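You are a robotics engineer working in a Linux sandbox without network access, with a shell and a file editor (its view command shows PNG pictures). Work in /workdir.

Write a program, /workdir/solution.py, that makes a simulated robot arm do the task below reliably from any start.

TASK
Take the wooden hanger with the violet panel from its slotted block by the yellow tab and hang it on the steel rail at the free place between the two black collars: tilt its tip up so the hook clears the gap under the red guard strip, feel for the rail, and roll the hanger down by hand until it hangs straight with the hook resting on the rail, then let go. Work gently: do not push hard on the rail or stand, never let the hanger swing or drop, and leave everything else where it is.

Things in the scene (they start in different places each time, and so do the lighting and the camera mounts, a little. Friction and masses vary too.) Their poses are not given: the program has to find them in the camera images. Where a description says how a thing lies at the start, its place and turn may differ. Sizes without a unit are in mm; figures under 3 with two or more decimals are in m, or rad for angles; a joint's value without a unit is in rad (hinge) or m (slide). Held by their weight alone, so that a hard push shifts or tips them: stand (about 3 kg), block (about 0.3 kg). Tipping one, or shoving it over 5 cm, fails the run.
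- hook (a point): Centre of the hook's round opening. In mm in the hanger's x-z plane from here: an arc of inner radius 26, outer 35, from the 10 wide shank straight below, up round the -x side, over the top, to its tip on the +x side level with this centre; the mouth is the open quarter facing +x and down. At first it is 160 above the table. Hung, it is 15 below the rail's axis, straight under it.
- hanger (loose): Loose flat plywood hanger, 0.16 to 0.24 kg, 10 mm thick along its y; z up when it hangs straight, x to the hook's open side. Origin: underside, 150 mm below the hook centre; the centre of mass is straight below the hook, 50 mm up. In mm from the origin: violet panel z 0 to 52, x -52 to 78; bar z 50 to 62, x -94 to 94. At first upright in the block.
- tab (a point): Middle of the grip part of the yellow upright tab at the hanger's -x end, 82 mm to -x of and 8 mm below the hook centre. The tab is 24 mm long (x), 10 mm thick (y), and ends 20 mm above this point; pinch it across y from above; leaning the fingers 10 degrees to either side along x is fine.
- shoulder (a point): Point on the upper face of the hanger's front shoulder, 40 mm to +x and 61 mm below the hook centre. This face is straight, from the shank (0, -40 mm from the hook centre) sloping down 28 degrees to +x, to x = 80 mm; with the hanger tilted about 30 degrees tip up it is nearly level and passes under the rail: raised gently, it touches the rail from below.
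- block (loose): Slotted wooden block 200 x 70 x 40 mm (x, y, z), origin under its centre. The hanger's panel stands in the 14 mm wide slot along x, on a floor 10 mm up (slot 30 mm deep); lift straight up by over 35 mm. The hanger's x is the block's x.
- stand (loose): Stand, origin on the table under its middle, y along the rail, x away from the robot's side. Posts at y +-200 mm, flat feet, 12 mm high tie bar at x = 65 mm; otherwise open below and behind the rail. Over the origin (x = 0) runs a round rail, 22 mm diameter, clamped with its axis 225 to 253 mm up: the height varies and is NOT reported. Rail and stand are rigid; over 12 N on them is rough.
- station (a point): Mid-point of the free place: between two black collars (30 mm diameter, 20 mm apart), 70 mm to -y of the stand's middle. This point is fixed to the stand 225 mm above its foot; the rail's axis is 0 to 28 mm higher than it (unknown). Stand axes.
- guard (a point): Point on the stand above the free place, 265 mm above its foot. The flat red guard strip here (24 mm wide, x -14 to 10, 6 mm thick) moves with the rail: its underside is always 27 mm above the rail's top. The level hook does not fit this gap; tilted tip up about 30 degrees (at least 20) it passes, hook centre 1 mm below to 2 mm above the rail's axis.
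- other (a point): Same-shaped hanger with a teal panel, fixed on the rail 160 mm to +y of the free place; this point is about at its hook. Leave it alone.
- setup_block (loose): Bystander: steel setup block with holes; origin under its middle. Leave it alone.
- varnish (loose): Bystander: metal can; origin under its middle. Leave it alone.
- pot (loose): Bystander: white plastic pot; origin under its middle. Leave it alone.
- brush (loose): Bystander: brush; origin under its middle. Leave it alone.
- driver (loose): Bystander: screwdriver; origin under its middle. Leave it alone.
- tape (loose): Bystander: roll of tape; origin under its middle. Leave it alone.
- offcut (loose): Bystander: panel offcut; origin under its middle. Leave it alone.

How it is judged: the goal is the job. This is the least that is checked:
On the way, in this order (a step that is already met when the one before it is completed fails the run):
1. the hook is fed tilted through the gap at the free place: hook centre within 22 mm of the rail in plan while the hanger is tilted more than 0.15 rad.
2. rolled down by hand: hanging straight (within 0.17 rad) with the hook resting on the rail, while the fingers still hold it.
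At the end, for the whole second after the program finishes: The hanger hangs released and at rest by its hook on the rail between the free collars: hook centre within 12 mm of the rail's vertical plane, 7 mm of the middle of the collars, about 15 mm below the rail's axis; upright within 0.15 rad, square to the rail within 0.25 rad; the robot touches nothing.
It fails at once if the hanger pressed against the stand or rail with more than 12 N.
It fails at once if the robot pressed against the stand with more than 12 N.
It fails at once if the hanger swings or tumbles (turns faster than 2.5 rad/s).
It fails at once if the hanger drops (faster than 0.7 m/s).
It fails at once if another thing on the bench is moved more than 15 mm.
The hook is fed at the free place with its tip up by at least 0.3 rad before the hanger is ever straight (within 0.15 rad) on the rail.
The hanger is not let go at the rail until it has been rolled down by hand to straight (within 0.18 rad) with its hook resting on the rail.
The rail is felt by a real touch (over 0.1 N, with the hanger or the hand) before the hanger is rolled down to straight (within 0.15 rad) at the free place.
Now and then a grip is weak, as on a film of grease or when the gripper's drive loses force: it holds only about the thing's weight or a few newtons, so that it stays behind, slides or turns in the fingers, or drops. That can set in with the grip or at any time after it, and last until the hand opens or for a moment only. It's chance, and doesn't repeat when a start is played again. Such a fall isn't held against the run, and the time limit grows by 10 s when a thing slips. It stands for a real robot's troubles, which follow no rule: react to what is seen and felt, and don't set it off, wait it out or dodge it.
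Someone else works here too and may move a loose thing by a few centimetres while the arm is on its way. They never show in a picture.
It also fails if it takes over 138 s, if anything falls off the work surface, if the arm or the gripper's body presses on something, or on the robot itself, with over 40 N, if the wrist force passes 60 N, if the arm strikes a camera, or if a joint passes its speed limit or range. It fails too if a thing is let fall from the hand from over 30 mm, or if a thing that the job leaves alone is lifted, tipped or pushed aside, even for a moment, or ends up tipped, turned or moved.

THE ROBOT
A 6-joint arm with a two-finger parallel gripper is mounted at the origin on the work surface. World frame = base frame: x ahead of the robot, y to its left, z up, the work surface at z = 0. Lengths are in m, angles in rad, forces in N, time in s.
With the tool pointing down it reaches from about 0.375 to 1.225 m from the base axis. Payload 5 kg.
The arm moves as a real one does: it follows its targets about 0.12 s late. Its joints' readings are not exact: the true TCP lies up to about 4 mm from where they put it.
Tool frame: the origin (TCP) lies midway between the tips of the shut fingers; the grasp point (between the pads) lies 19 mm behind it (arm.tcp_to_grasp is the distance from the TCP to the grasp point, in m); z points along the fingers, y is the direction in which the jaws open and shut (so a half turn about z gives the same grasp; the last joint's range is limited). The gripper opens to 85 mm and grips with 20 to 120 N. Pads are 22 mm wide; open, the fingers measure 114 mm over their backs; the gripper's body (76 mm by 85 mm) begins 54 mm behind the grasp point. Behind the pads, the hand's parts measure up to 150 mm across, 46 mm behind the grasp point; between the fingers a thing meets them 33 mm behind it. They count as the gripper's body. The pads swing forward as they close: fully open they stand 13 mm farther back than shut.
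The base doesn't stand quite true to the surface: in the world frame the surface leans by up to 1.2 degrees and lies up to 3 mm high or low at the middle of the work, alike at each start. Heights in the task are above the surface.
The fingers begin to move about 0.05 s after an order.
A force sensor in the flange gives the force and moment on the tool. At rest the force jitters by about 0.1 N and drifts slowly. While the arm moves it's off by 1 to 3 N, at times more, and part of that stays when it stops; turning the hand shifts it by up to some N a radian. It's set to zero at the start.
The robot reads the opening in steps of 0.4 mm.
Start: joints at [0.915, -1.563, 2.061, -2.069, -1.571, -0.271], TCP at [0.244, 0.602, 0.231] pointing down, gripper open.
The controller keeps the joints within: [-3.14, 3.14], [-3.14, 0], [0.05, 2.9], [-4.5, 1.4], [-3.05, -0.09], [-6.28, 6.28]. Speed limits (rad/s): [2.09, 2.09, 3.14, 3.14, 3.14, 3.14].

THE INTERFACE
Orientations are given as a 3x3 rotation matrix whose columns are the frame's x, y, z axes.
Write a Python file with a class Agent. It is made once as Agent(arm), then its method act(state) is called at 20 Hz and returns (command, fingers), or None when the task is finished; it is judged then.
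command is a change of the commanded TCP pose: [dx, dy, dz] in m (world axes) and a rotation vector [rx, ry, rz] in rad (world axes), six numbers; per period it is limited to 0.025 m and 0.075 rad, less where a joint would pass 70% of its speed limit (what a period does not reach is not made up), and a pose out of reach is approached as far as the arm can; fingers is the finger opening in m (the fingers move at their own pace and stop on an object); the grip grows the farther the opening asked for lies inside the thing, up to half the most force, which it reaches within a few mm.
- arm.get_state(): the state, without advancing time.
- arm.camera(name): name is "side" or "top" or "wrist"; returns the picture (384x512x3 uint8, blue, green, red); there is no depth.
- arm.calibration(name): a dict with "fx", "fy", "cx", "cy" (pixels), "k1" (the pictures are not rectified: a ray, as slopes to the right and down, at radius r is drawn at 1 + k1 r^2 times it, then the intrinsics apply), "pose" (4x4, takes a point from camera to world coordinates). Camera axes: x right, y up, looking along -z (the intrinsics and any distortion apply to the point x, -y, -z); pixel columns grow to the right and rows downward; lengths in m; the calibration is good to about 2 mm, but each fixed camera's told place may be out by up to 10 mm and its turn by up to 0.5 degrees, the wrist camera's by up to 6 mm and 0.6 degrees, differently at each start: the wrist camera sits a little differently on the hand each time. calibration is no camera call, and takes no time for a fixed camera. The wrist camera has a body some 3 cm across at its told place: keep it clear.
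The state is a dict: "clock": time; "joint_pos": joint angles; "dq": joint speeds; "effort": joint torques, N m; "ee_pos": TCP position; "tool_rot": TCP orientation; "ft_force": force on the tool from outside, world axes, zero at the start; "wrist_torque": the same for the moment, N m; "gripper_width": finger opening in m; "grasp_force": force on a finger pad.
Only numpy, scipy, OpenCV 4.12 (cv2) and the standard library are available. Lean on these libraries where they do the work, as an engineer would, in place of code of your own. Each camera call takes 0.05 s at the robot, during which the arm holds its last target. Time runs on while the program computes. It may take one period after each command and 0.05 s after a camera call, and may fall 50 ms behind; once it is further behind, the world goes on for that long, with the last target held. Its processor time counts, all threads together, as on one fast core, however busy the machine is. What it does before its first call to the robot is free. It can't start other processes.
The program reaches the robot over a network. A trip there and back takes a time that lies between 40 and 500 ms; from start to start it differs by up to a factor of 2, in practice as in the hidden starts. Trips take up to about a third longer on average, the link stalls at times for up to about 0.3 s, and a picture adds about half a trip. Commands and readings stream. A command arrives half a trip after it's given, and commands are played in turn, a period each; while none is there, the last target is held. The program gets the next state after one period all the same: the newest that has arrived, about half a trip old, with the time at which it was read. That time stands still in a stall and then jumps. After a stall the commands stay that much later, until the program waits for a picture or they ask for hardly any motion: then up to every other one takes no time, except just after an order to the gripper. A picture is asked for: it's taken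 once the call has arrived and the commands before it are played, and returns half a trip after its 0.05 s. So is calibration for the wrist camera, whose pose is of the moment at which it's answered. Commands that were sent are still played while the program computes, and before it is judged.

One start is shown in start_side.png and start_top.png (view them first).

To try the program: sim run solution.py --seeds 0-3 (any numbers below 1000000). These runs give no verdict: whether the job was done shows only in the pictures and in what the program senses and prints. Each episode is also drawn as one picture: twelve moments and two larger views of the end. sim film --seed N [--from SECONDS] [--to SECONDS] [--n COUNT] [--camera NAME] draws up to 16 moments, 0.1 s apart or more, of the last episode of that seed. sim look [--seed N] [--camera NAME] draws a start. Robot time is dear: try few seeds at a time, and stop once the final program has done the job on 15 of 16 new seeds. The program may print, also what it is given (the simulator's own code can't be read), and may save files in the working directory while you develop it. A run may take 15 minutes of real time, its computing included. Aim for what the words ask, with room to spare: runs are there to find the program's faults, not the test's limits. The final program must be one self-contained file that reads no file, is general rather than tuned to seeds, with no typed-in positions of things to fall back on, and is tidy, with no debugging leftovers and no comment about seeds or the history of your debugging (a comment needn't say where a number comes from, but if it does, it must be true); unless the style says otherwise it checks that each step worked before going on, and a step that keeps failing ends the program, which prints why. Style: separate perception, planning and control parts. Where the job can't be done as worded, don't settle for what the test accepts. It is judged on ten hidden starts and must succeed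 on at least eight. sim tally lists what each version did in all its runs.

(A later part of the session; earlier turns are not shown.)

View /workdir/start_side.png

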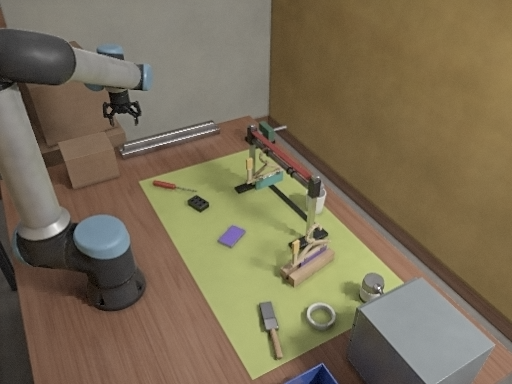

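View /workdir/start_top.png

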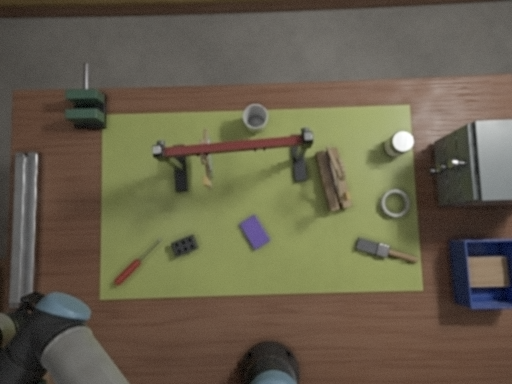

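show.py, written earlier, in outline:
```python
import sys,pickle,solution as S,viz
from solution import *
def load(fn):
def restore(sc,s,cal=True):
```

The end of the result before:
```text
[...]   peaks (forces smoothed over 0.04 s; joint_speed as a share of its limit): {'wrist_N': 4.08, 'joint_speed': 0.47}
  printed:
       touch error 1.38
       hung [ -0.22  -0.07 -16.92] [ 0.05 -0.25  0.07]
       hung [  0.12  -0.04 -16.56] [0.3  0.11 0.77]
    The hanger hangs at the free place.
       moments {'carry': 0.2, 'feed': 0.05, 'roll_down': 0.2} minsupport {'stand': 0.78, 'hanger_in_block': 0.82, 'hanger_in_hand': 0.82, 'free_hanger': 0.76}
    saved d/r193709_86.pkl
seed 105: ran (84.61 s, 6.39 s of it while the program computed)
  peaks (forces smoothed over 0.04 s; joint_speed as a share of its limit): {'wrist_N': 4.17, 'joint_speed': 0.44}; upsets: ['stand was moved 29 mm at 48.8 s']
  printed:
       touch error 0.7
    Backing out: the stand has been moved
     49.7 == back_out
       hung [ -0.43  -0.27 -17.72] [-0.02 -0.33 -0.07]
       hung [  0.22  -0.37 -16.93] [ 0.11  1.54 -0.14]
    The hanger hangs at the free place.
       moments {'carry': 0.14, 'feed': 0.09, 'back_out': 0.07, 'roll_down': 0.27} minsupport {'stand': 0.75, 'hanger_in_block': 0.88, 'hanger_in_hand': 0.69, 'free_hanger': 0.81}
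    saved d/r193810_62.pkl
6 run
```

```bash
cd /workdir; awk '/^seed 101/,/saved/' last.txt | cut -c1-150; cat > t8.py <<'E'
import sys
from show import *
rows=[]
for fn in sys.argv[1:]:
    L=pickle.load(open(fn,'rb'));lg=[s for s in L['log'] if s['ph'] not in('','survey','grasp')]
    t=np.array([s['clock'] for s in lg]);m=np.array([s['wrist_torque']@s['tool_rot']+np.cross(LOAD_MOMENT,s['tool_rot'][2]) for s in lg])
    im=np.full((300,1900,3),255,np.uint8);X=(t-t[0])/(t[-1]-t[0])*1890
    for v in np.arange(-.4,.41,.1): cv2.line(im,(0,int(150-v*350)),(1900,int(150-v*350)),(210,)*3)
    for k in range(3): cv2.polylines(im,[np.c_[X,150-m[:,k]*350].astype(np.int32)],False,[(0,0,255),(0,150,0),(255,0,0)][k],1,cv2.LINE_AA)
    cv2.polylines(im,[np.c_[X,[299-s['ee_pos'][2]*300 for s in lg]].astype(np.int32)],False,(0,0,0))
    for i in range(1,len(lg)):
        if lg[i]['ph']!=lg[i-1]['ph']: cv2.putText(im,'|%s %.0f'%(lg[i]['ph'],t[i]),(int(X[i]),15),0,.5,0)
    rows.append(im)
cv2.imwrite('m3.png',np.vstack(rows))
E
python3 t8.py d/r192839_72.pkl d/r192863_73.pkl d/r192907_76.pkl d/r193709_86.pkl d/r193810_62.pkl; python3 show.py d/r192863_73.pkl 20 70
```

View /workdir/m3.png

View /workdir/m.png

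```text
seed 101: ran (76.74 s, 5.54 s of it while the program computed)
  peaks (forces smoothed over 0.04 s; joint_speed as a share of its limit): {'wrist_N': 4.06, 'joint_speed': 0.34}
  printed:
      0.0 == survey
      5.6 fingers 0.0s cam [-1.27  5.37 -0.09  0.21  0.07 -0.23] off [0. 0. 0. 0. 0. 0.] -> None
      5.6 stand 0.2s [633.05 121.33 237.46] [0.13 0.55 2.54] h=230.7 s=0.93 -> 6.9
      8.3 fingers 0.0s cam [-1.06  5.21 -0.29  0.21  0.17 -0.1 ] off [0. 0. 0. 0. 0. 0.] -> None
      8.3 stand 0.2s [633.2  120.73 236.29] [-0.56  0.92  2.37] h=230.9 s=0.90 -> 1.3
     12.0 hanger_in_block 0.2s [ 525.03 -275.12  162.26] [ 0.31  0.24 20.  ] s=0.96,0.96 -> 5.8
     15.7 hanger_in_block 0.2s [ 524.44 -275.21  163.68] [ 0.58  0.39 19.78] s=0.96,0.89 -> 1.7
     15.7 rate 0.9s cam [ 0.27  4.11 -0.22  0.32  0.42 -1.22] off [ 0.57  0.34  1.89  2.38 -2.65  2.83] stand [629.62 120.47 236.66] [0.3  0.72 1.38] 
     15.7 == grasp
     18.4 hanger_in_block 0.2s [ 523.22 -275.52  162.61] [ 0.4   0.84 18.61] s=0.98,0.91 -> 0.3
     20.5 hanger_in_block 0.1s [ 523.36 -275.43  162.62] [ 0.62  0.88 18.85] s=1.00,0.89 -> 0.3
     22.7 hanger_in_hand 0.0s [-0.01 -0.31 -1.17] [ 0.01 -0.08 -0.17] s=0.91 -> True
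     22.7 == lift
     24.9 hanger_in_hand 0.0s [-0.16  0.03 -0.33] [-0.07  0.46 -0.43] s=0.93 -> True
     26.2 == carry
     30.0 hanger_in_hand 0.0s [ 0.16 -0.19  0.02] [ 0.01  0.31 -0.36] s=0.91 -> True
     34.1 hanger_in_hand 0.0s [ 0.14 -0.11 -0.19] [ 0.01  0.28 -0.43] s=0.91 -> True
     34.1 stand 0.1s [629.75 119.03 236.65] [0.3  0.72 1.32] h=233.1 s=0.99 -> 1.4
     37.2 hanger_in_hand 0.0s [ 0.1  -0.24 -0.39] [ 0.13  0.27 -0.26] s=0.85 -> True
     37.2 stand 0.2s [629.51 119.31 236.66] [0.3  0.73 1.39] h=233.1 s=0.97 -> 0.4
     37.2 == feel_rail
     39.7 hanger_in_hand 0.0s [ 0.12 -0.28 -0.36] [ 0.17  0.25 -0.21] s=0.84 -> True
     39.7 stand 0.2s [629.47 119.32 236.66] [0.3  0.73 1.38] h=233.1 s=0.75 -> 0.0
     45.0 hanger_in_hand 0.0s [ 0.1  -0.25 -0.37] [ 0.14  0.29 -0.25] s=0.83 -> True
     45.0 stand 0.1s [629.48 119.28 236.66] [0.3  0.73 1.39] h=233.1 s=0.96 -> 0.0
       touch error -1.75
     45.0 == feed
     47.6 hanger_in_hand 0.0s [ 0.13 -0.07 -0.23] [ 0.    0.3  -0.48] s=0.84 -> True
     47.6 stand 0.2s [629.21 119.35 234.91] [0.3  0.73 1.4 ] h=231.3 s=0.77 -> 0.3
     49.8 hanger_in_hand 0.0s [ 0.12 -0.06 -0.34] [ 0.02  0.25 -0.46] s=0.89 -> True
     49.8 stand 0.1s [629.09 119.47 234.92] [0.3  0.73 1.36] h=231.3 s=0.74 -> 0.2
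     52.0 hanger_in_hand 0.0s [ 0.07 -0.21 -0.36] [ 0.14  0.29 -0.28] s=0.83 -> True
     52.0 stand 0.1s [629.07 119.49 234.92] [0.3  0.73 1.41] h=231.3 s=0.62 -> 0.0
     53.9 hanger_in_hand 0.0s [ 0.02 -0.25 -0.34] [ 0.21  0.39 -0.15] s=0.87 -> True
     53.9 stand 0.2s [629.03 119.53 234.92] [0.29 0.73 1.36] h=231.3 s=0.58 -> 0.1
     55.8 hanger_in_hand 0.0s [-0.01 -0.34 -0.14] [ 0.35  0.49 -0.01] s=0.84 -> True
     55.8 stand 0.2s [629.03 119.57 234.92] [0.29 0.73 1.38] h=231.3 s=0.59 -> 0.0
     57.6 hanger_in_hand 0.0s [ 0.03 -0.3   0.05] [ 0.3   0.62 -0.05] s=0.84 -> True
     57.6 stand 0.2s [628.99 119.58 234.93] [0.29 0.73 1.38] h=231.3 s=0.63 -> 0.0
     57.6 == roll_down
     60.9 hanger_in_hand 0.0s [-0.03 -0.3  -0.12] [ 0.16  0.4  -0.14] s=0.84 -> True
     60.9 stand 0.1s [629.46 119.29 234.93] [0.29 0.72 1.37] h=231.3 s=0.85 -> 0.5
     63.0 hanger_in_hand 0.0s [-0.01 -0.33 -0.19] [ 0.17  0.33 -0.1 ] s=0.85 -> True
     63.0 stand 0.1s [629.52 119.66 234.93] [0.29 0.71 1.38] h=231.3 s=0.87 -> 0.4
     68.2 hanger_in_hand 0.0s [-0.01 -0.3  -0.21] [ 0.17  0.19 -0.09] s=0.87 -> True
     68.2 stand 0.2s [629.38 119.35 234.95] [0.29 0.71 1.39] h=231.3 s=0.86 -> 0.3
       hung [ -0.02   0.   -14.35] [ 0.01 -0.18  0.02]
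     68.2 == release
     72.5 stand 0.2s [630.64 119.8  234.94] [0.29 0.73 1.39] h=231.3 s=0.83 -> 1.3
     72.5 free_hanger 0.0s [ -1.39  -0.58 -14.26] [0.25 0.11 0.26] s=0.84 -> True
     73.8 stand 0.2s [630.56 119.88 234.94] [0.28 0.75 1.4 ] h=231.3 s=0.83 -> 0.1
     73.8 free_hanger 0.0s [ -1.4   -0.67 -14.16] [0.25 0.21 0.29] s=0.85 -> True
     75.0 stand 0.2s [630.56 119.89 234.95] [0.28 0.78 1.4 ] h=231.3 s=0.83 -> 0.0
     75.0 free_hanger 0.0s [ -1.41  -0.68 -14.08] [0.25 0.18 0.29] s=0.85 -> True
       hung [ -1.41  -0.68 -14.08] [0.25 0.18 0.29]
    The hanger hangs at the free place.
       moments {'carry': 0.17, 'feed': 0.06, 'roll_down': 0.25} minsupport {'stand': 0.58, 'hanger_in_block': 0.89, 'hanger_in_hand': 0.83, 'free_hang
    saved d/r192863_73.pkl
seed 101 drawn, picture: /workdir/pics/film_15_101.png
seed 102 drawn, picture: /workdir/pics/film_15_102.png
seed 103 drawn, picture: /workdir/pics/film_15_103.png
seed 104 drawn, picture: /workdir/pics/film_15_104.png
seed 105 drawn, picture: /workdir/pics/film_15_105.png
6 run
```

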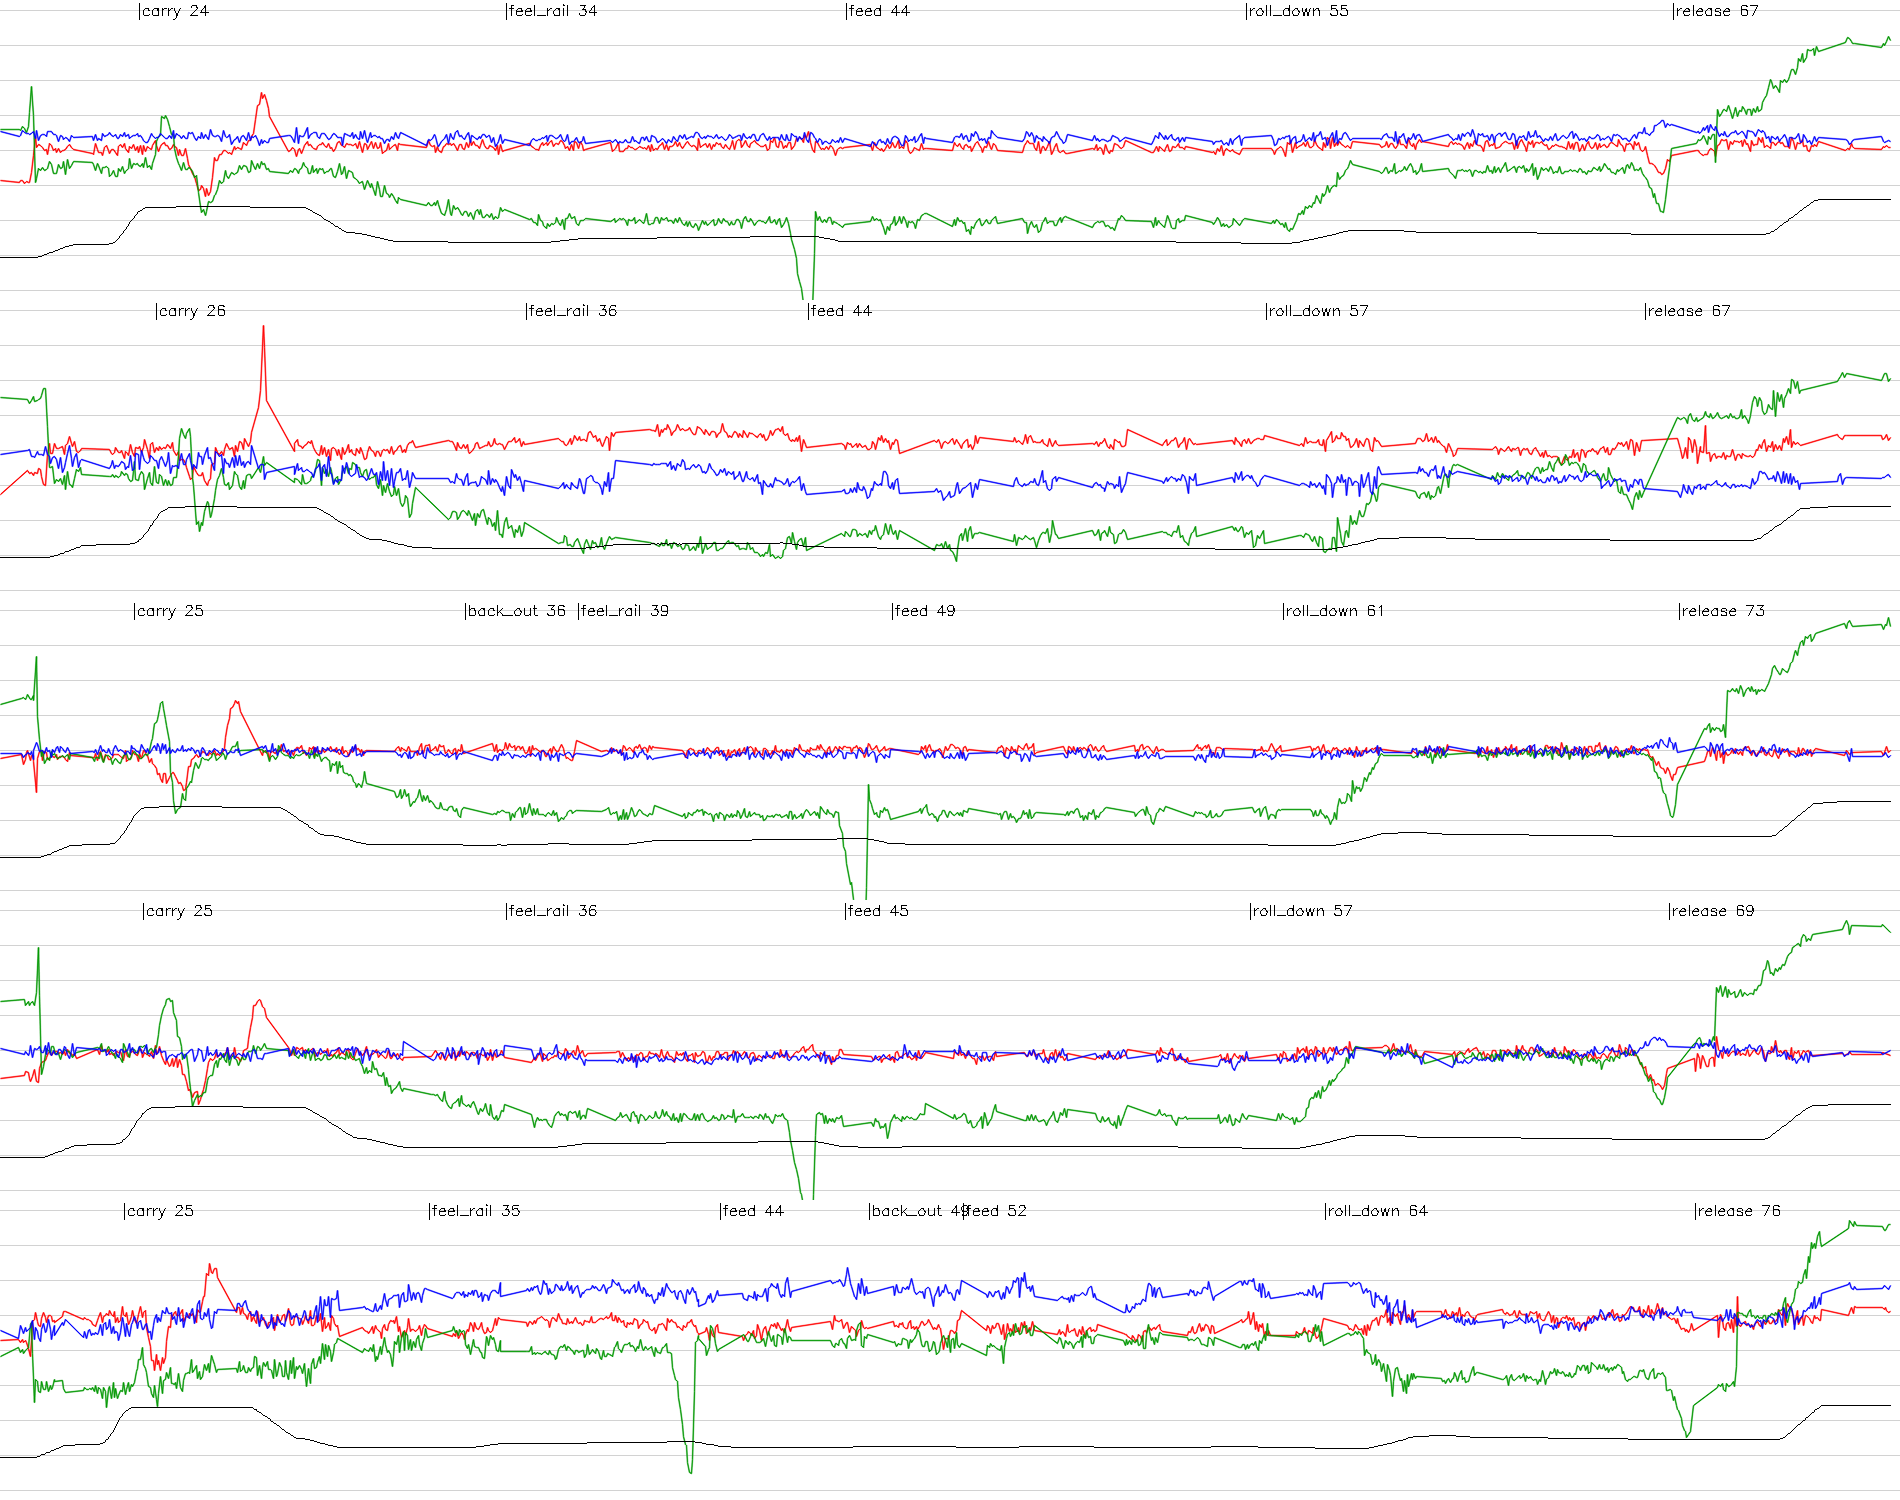

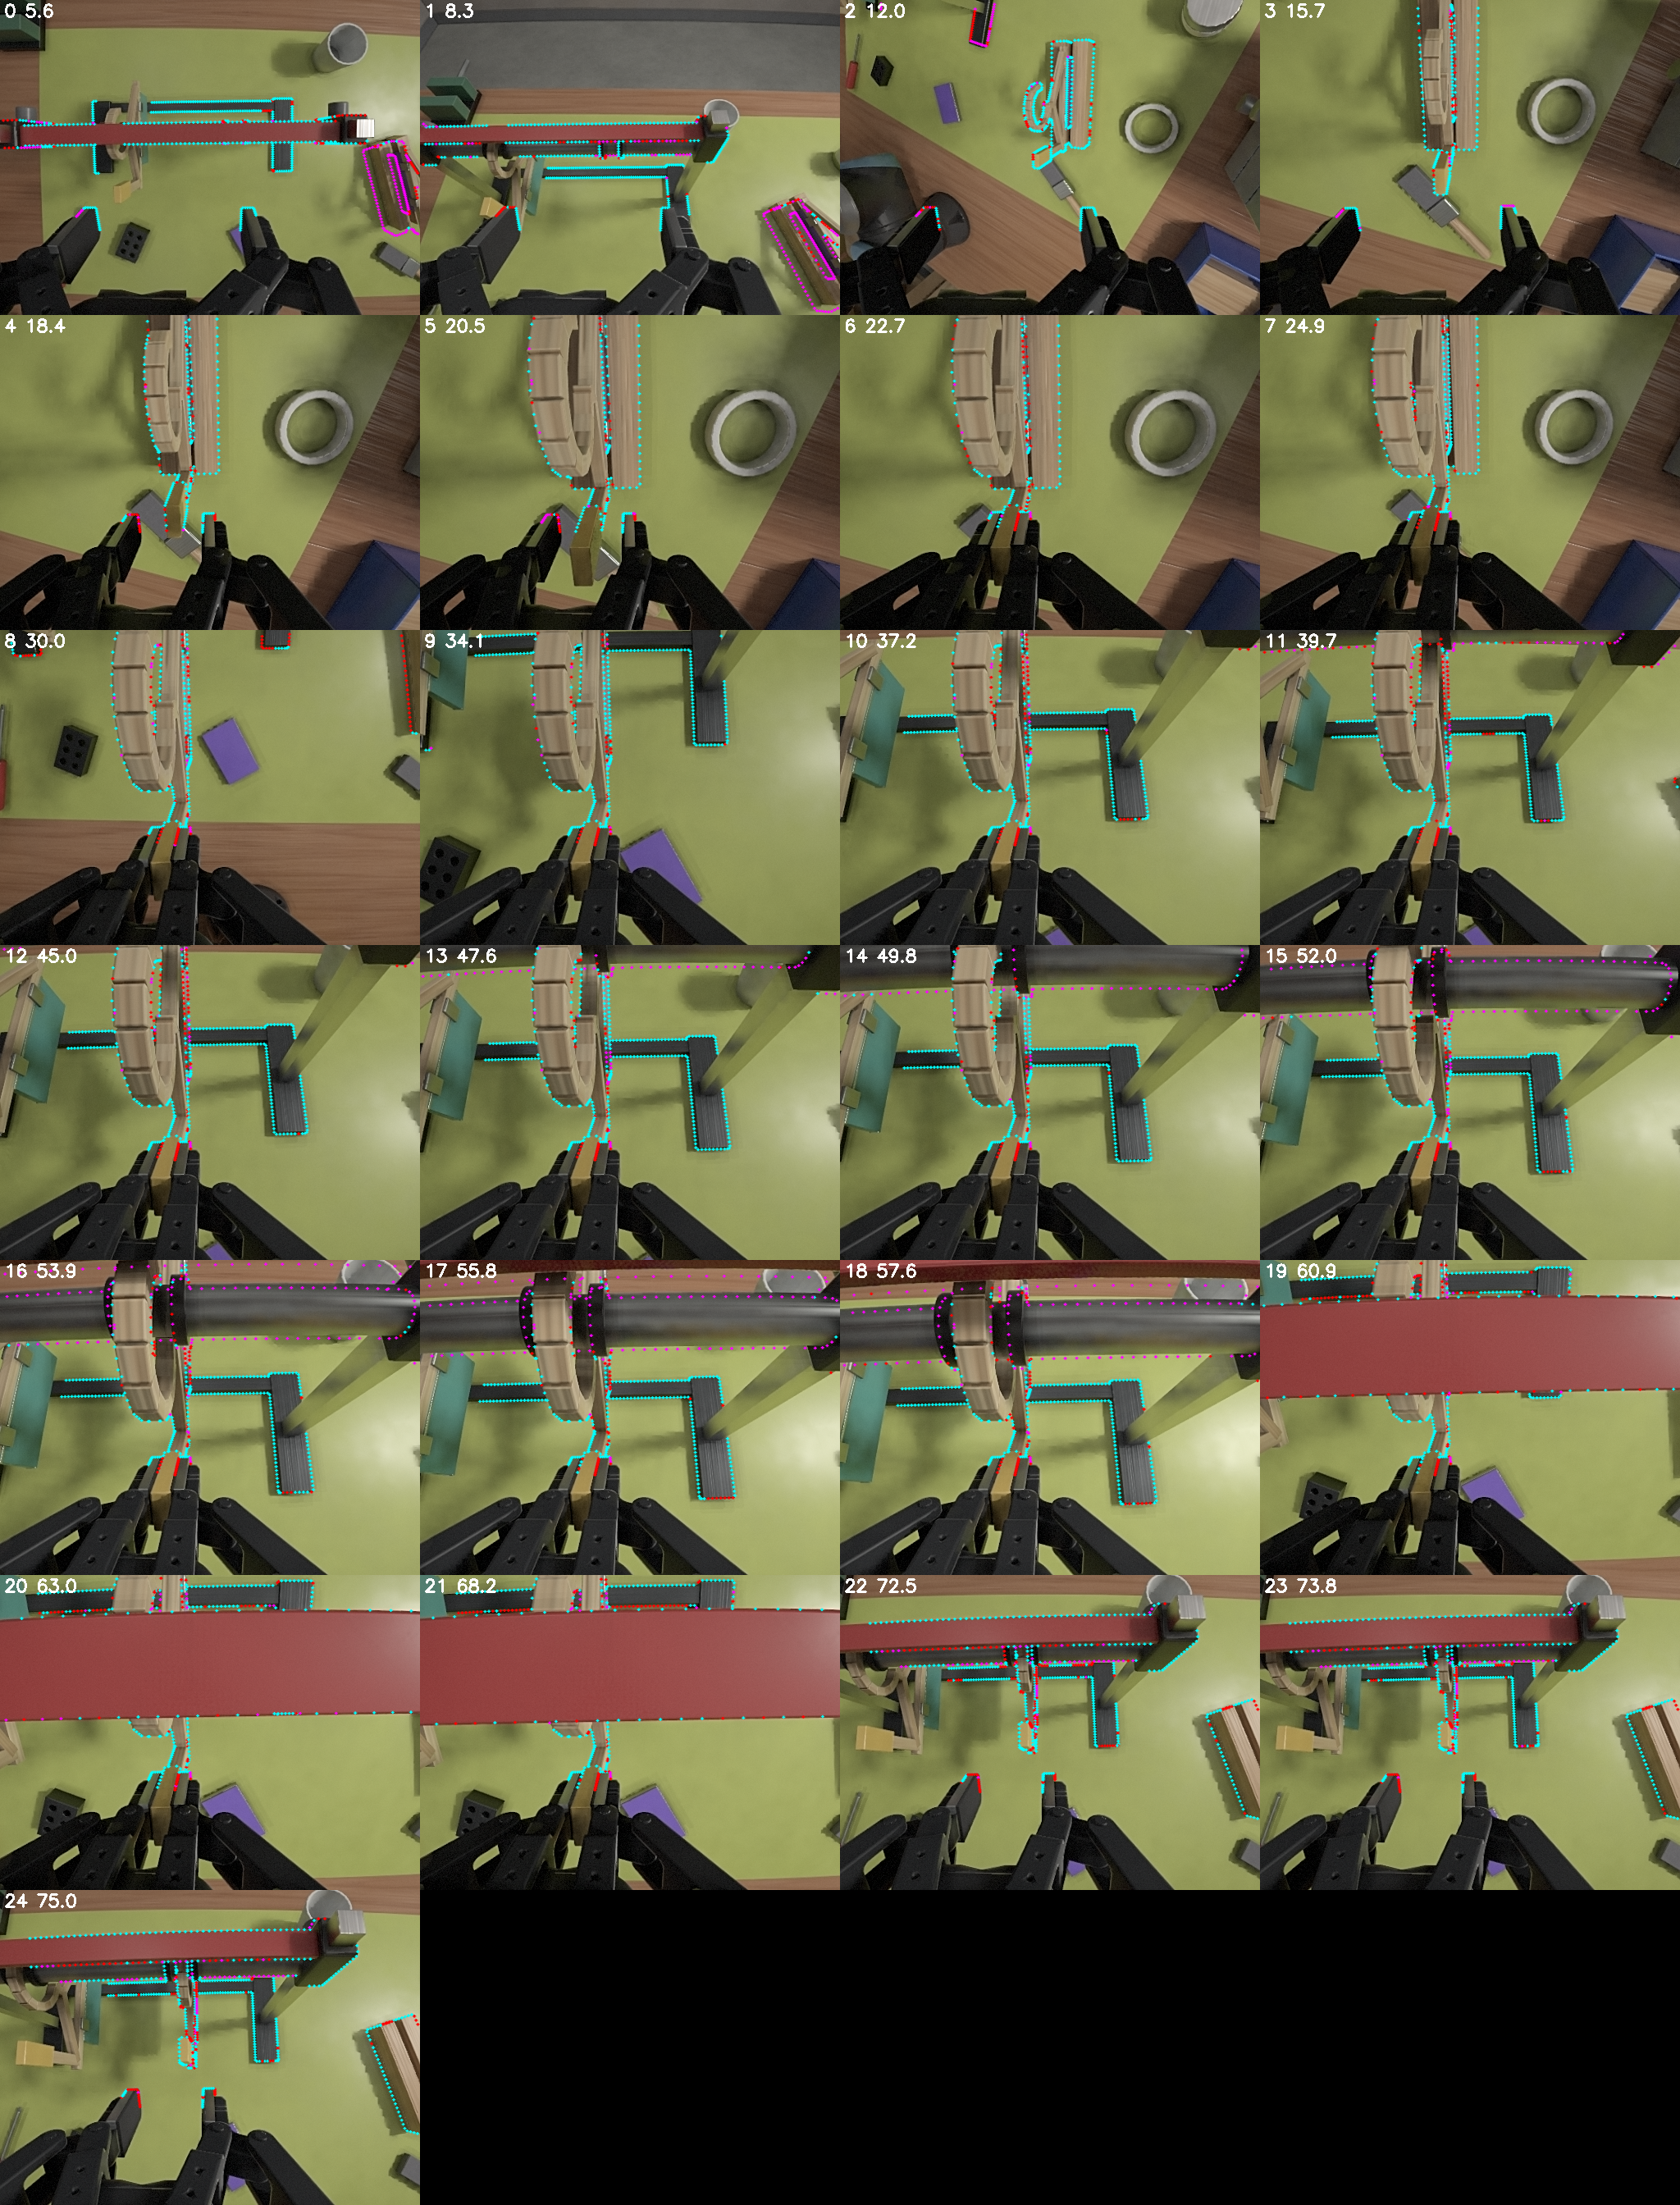

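```bash
cd /workdir; cat > t9.py <<'E'
import sys,glob
from show import *
K=Kinematics();cells=[]
for fn in sys.argv[1:]:
    L=pickle.load(open(fn,'rb'));lg=L['log']
    z=np.array([K.read_pose(s['cmd'])[2,3] if s['cmd'] is not None else 0 for s in lg]);dz=np.abs(np.diff(z,prepend=z[0]))
    for ph in('feel_rail','roll_down'):
        idx=[i for i,s in enumerate(lg) if s['ph']==ph and 4.5e-5<dz[i]<7e-5 and 4.5e-5<dz[i-1]<7e-5 and abs(dz[i]-dz[i-1])<1e-6]
        if not idx: continue
        w=lg[idx[0]-14:idx[-1]+24];t=np.array([s['clock'] for s in w]);t-=t[0]
        F=np.array([s['ft_force'] for s in w]);M=np.array([s['wrist_torque']@s['tool_rot'] for s in w]);F-=F[:8].mean(0);M-=M[:8].mean(0)
        im=np.full((330,480,3),255,np.uint8);X=t*58
        for v in range(-3,4): cv2.line(im,(0,85-v*20),(480,85-v*20),(215,)*3);cv2.line(im,(0,235-v*25),(480,235-v*25),(215,)*3)
        for k in range(3):
            c=[(0,0,255),(0,150,0),(255,0,0)][k]
            cv2.polylines(im,[np.c_[X,85-F[:,k]*20].astype(np.int32)],False,c,1,cv2.LINE_AA);cv2.polylines(im,[np.c_[X,235-M[:,k]*250].astype(np.int32)],False,c,1,cv2.LINE_AA)
        cv2.putText(im,fn[2:9]+ph,(5,12),0,.45,0);cv2.line(im,(479,0),(479,330),0);cells.append(im)
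cv2.imwrite('m3.png',viz.grid(cells,4))
E
python3 t9.py d/r19*.pkl d/r184375_37.pkl d/r185140_14.pkl
```

View /workdir/m3.png

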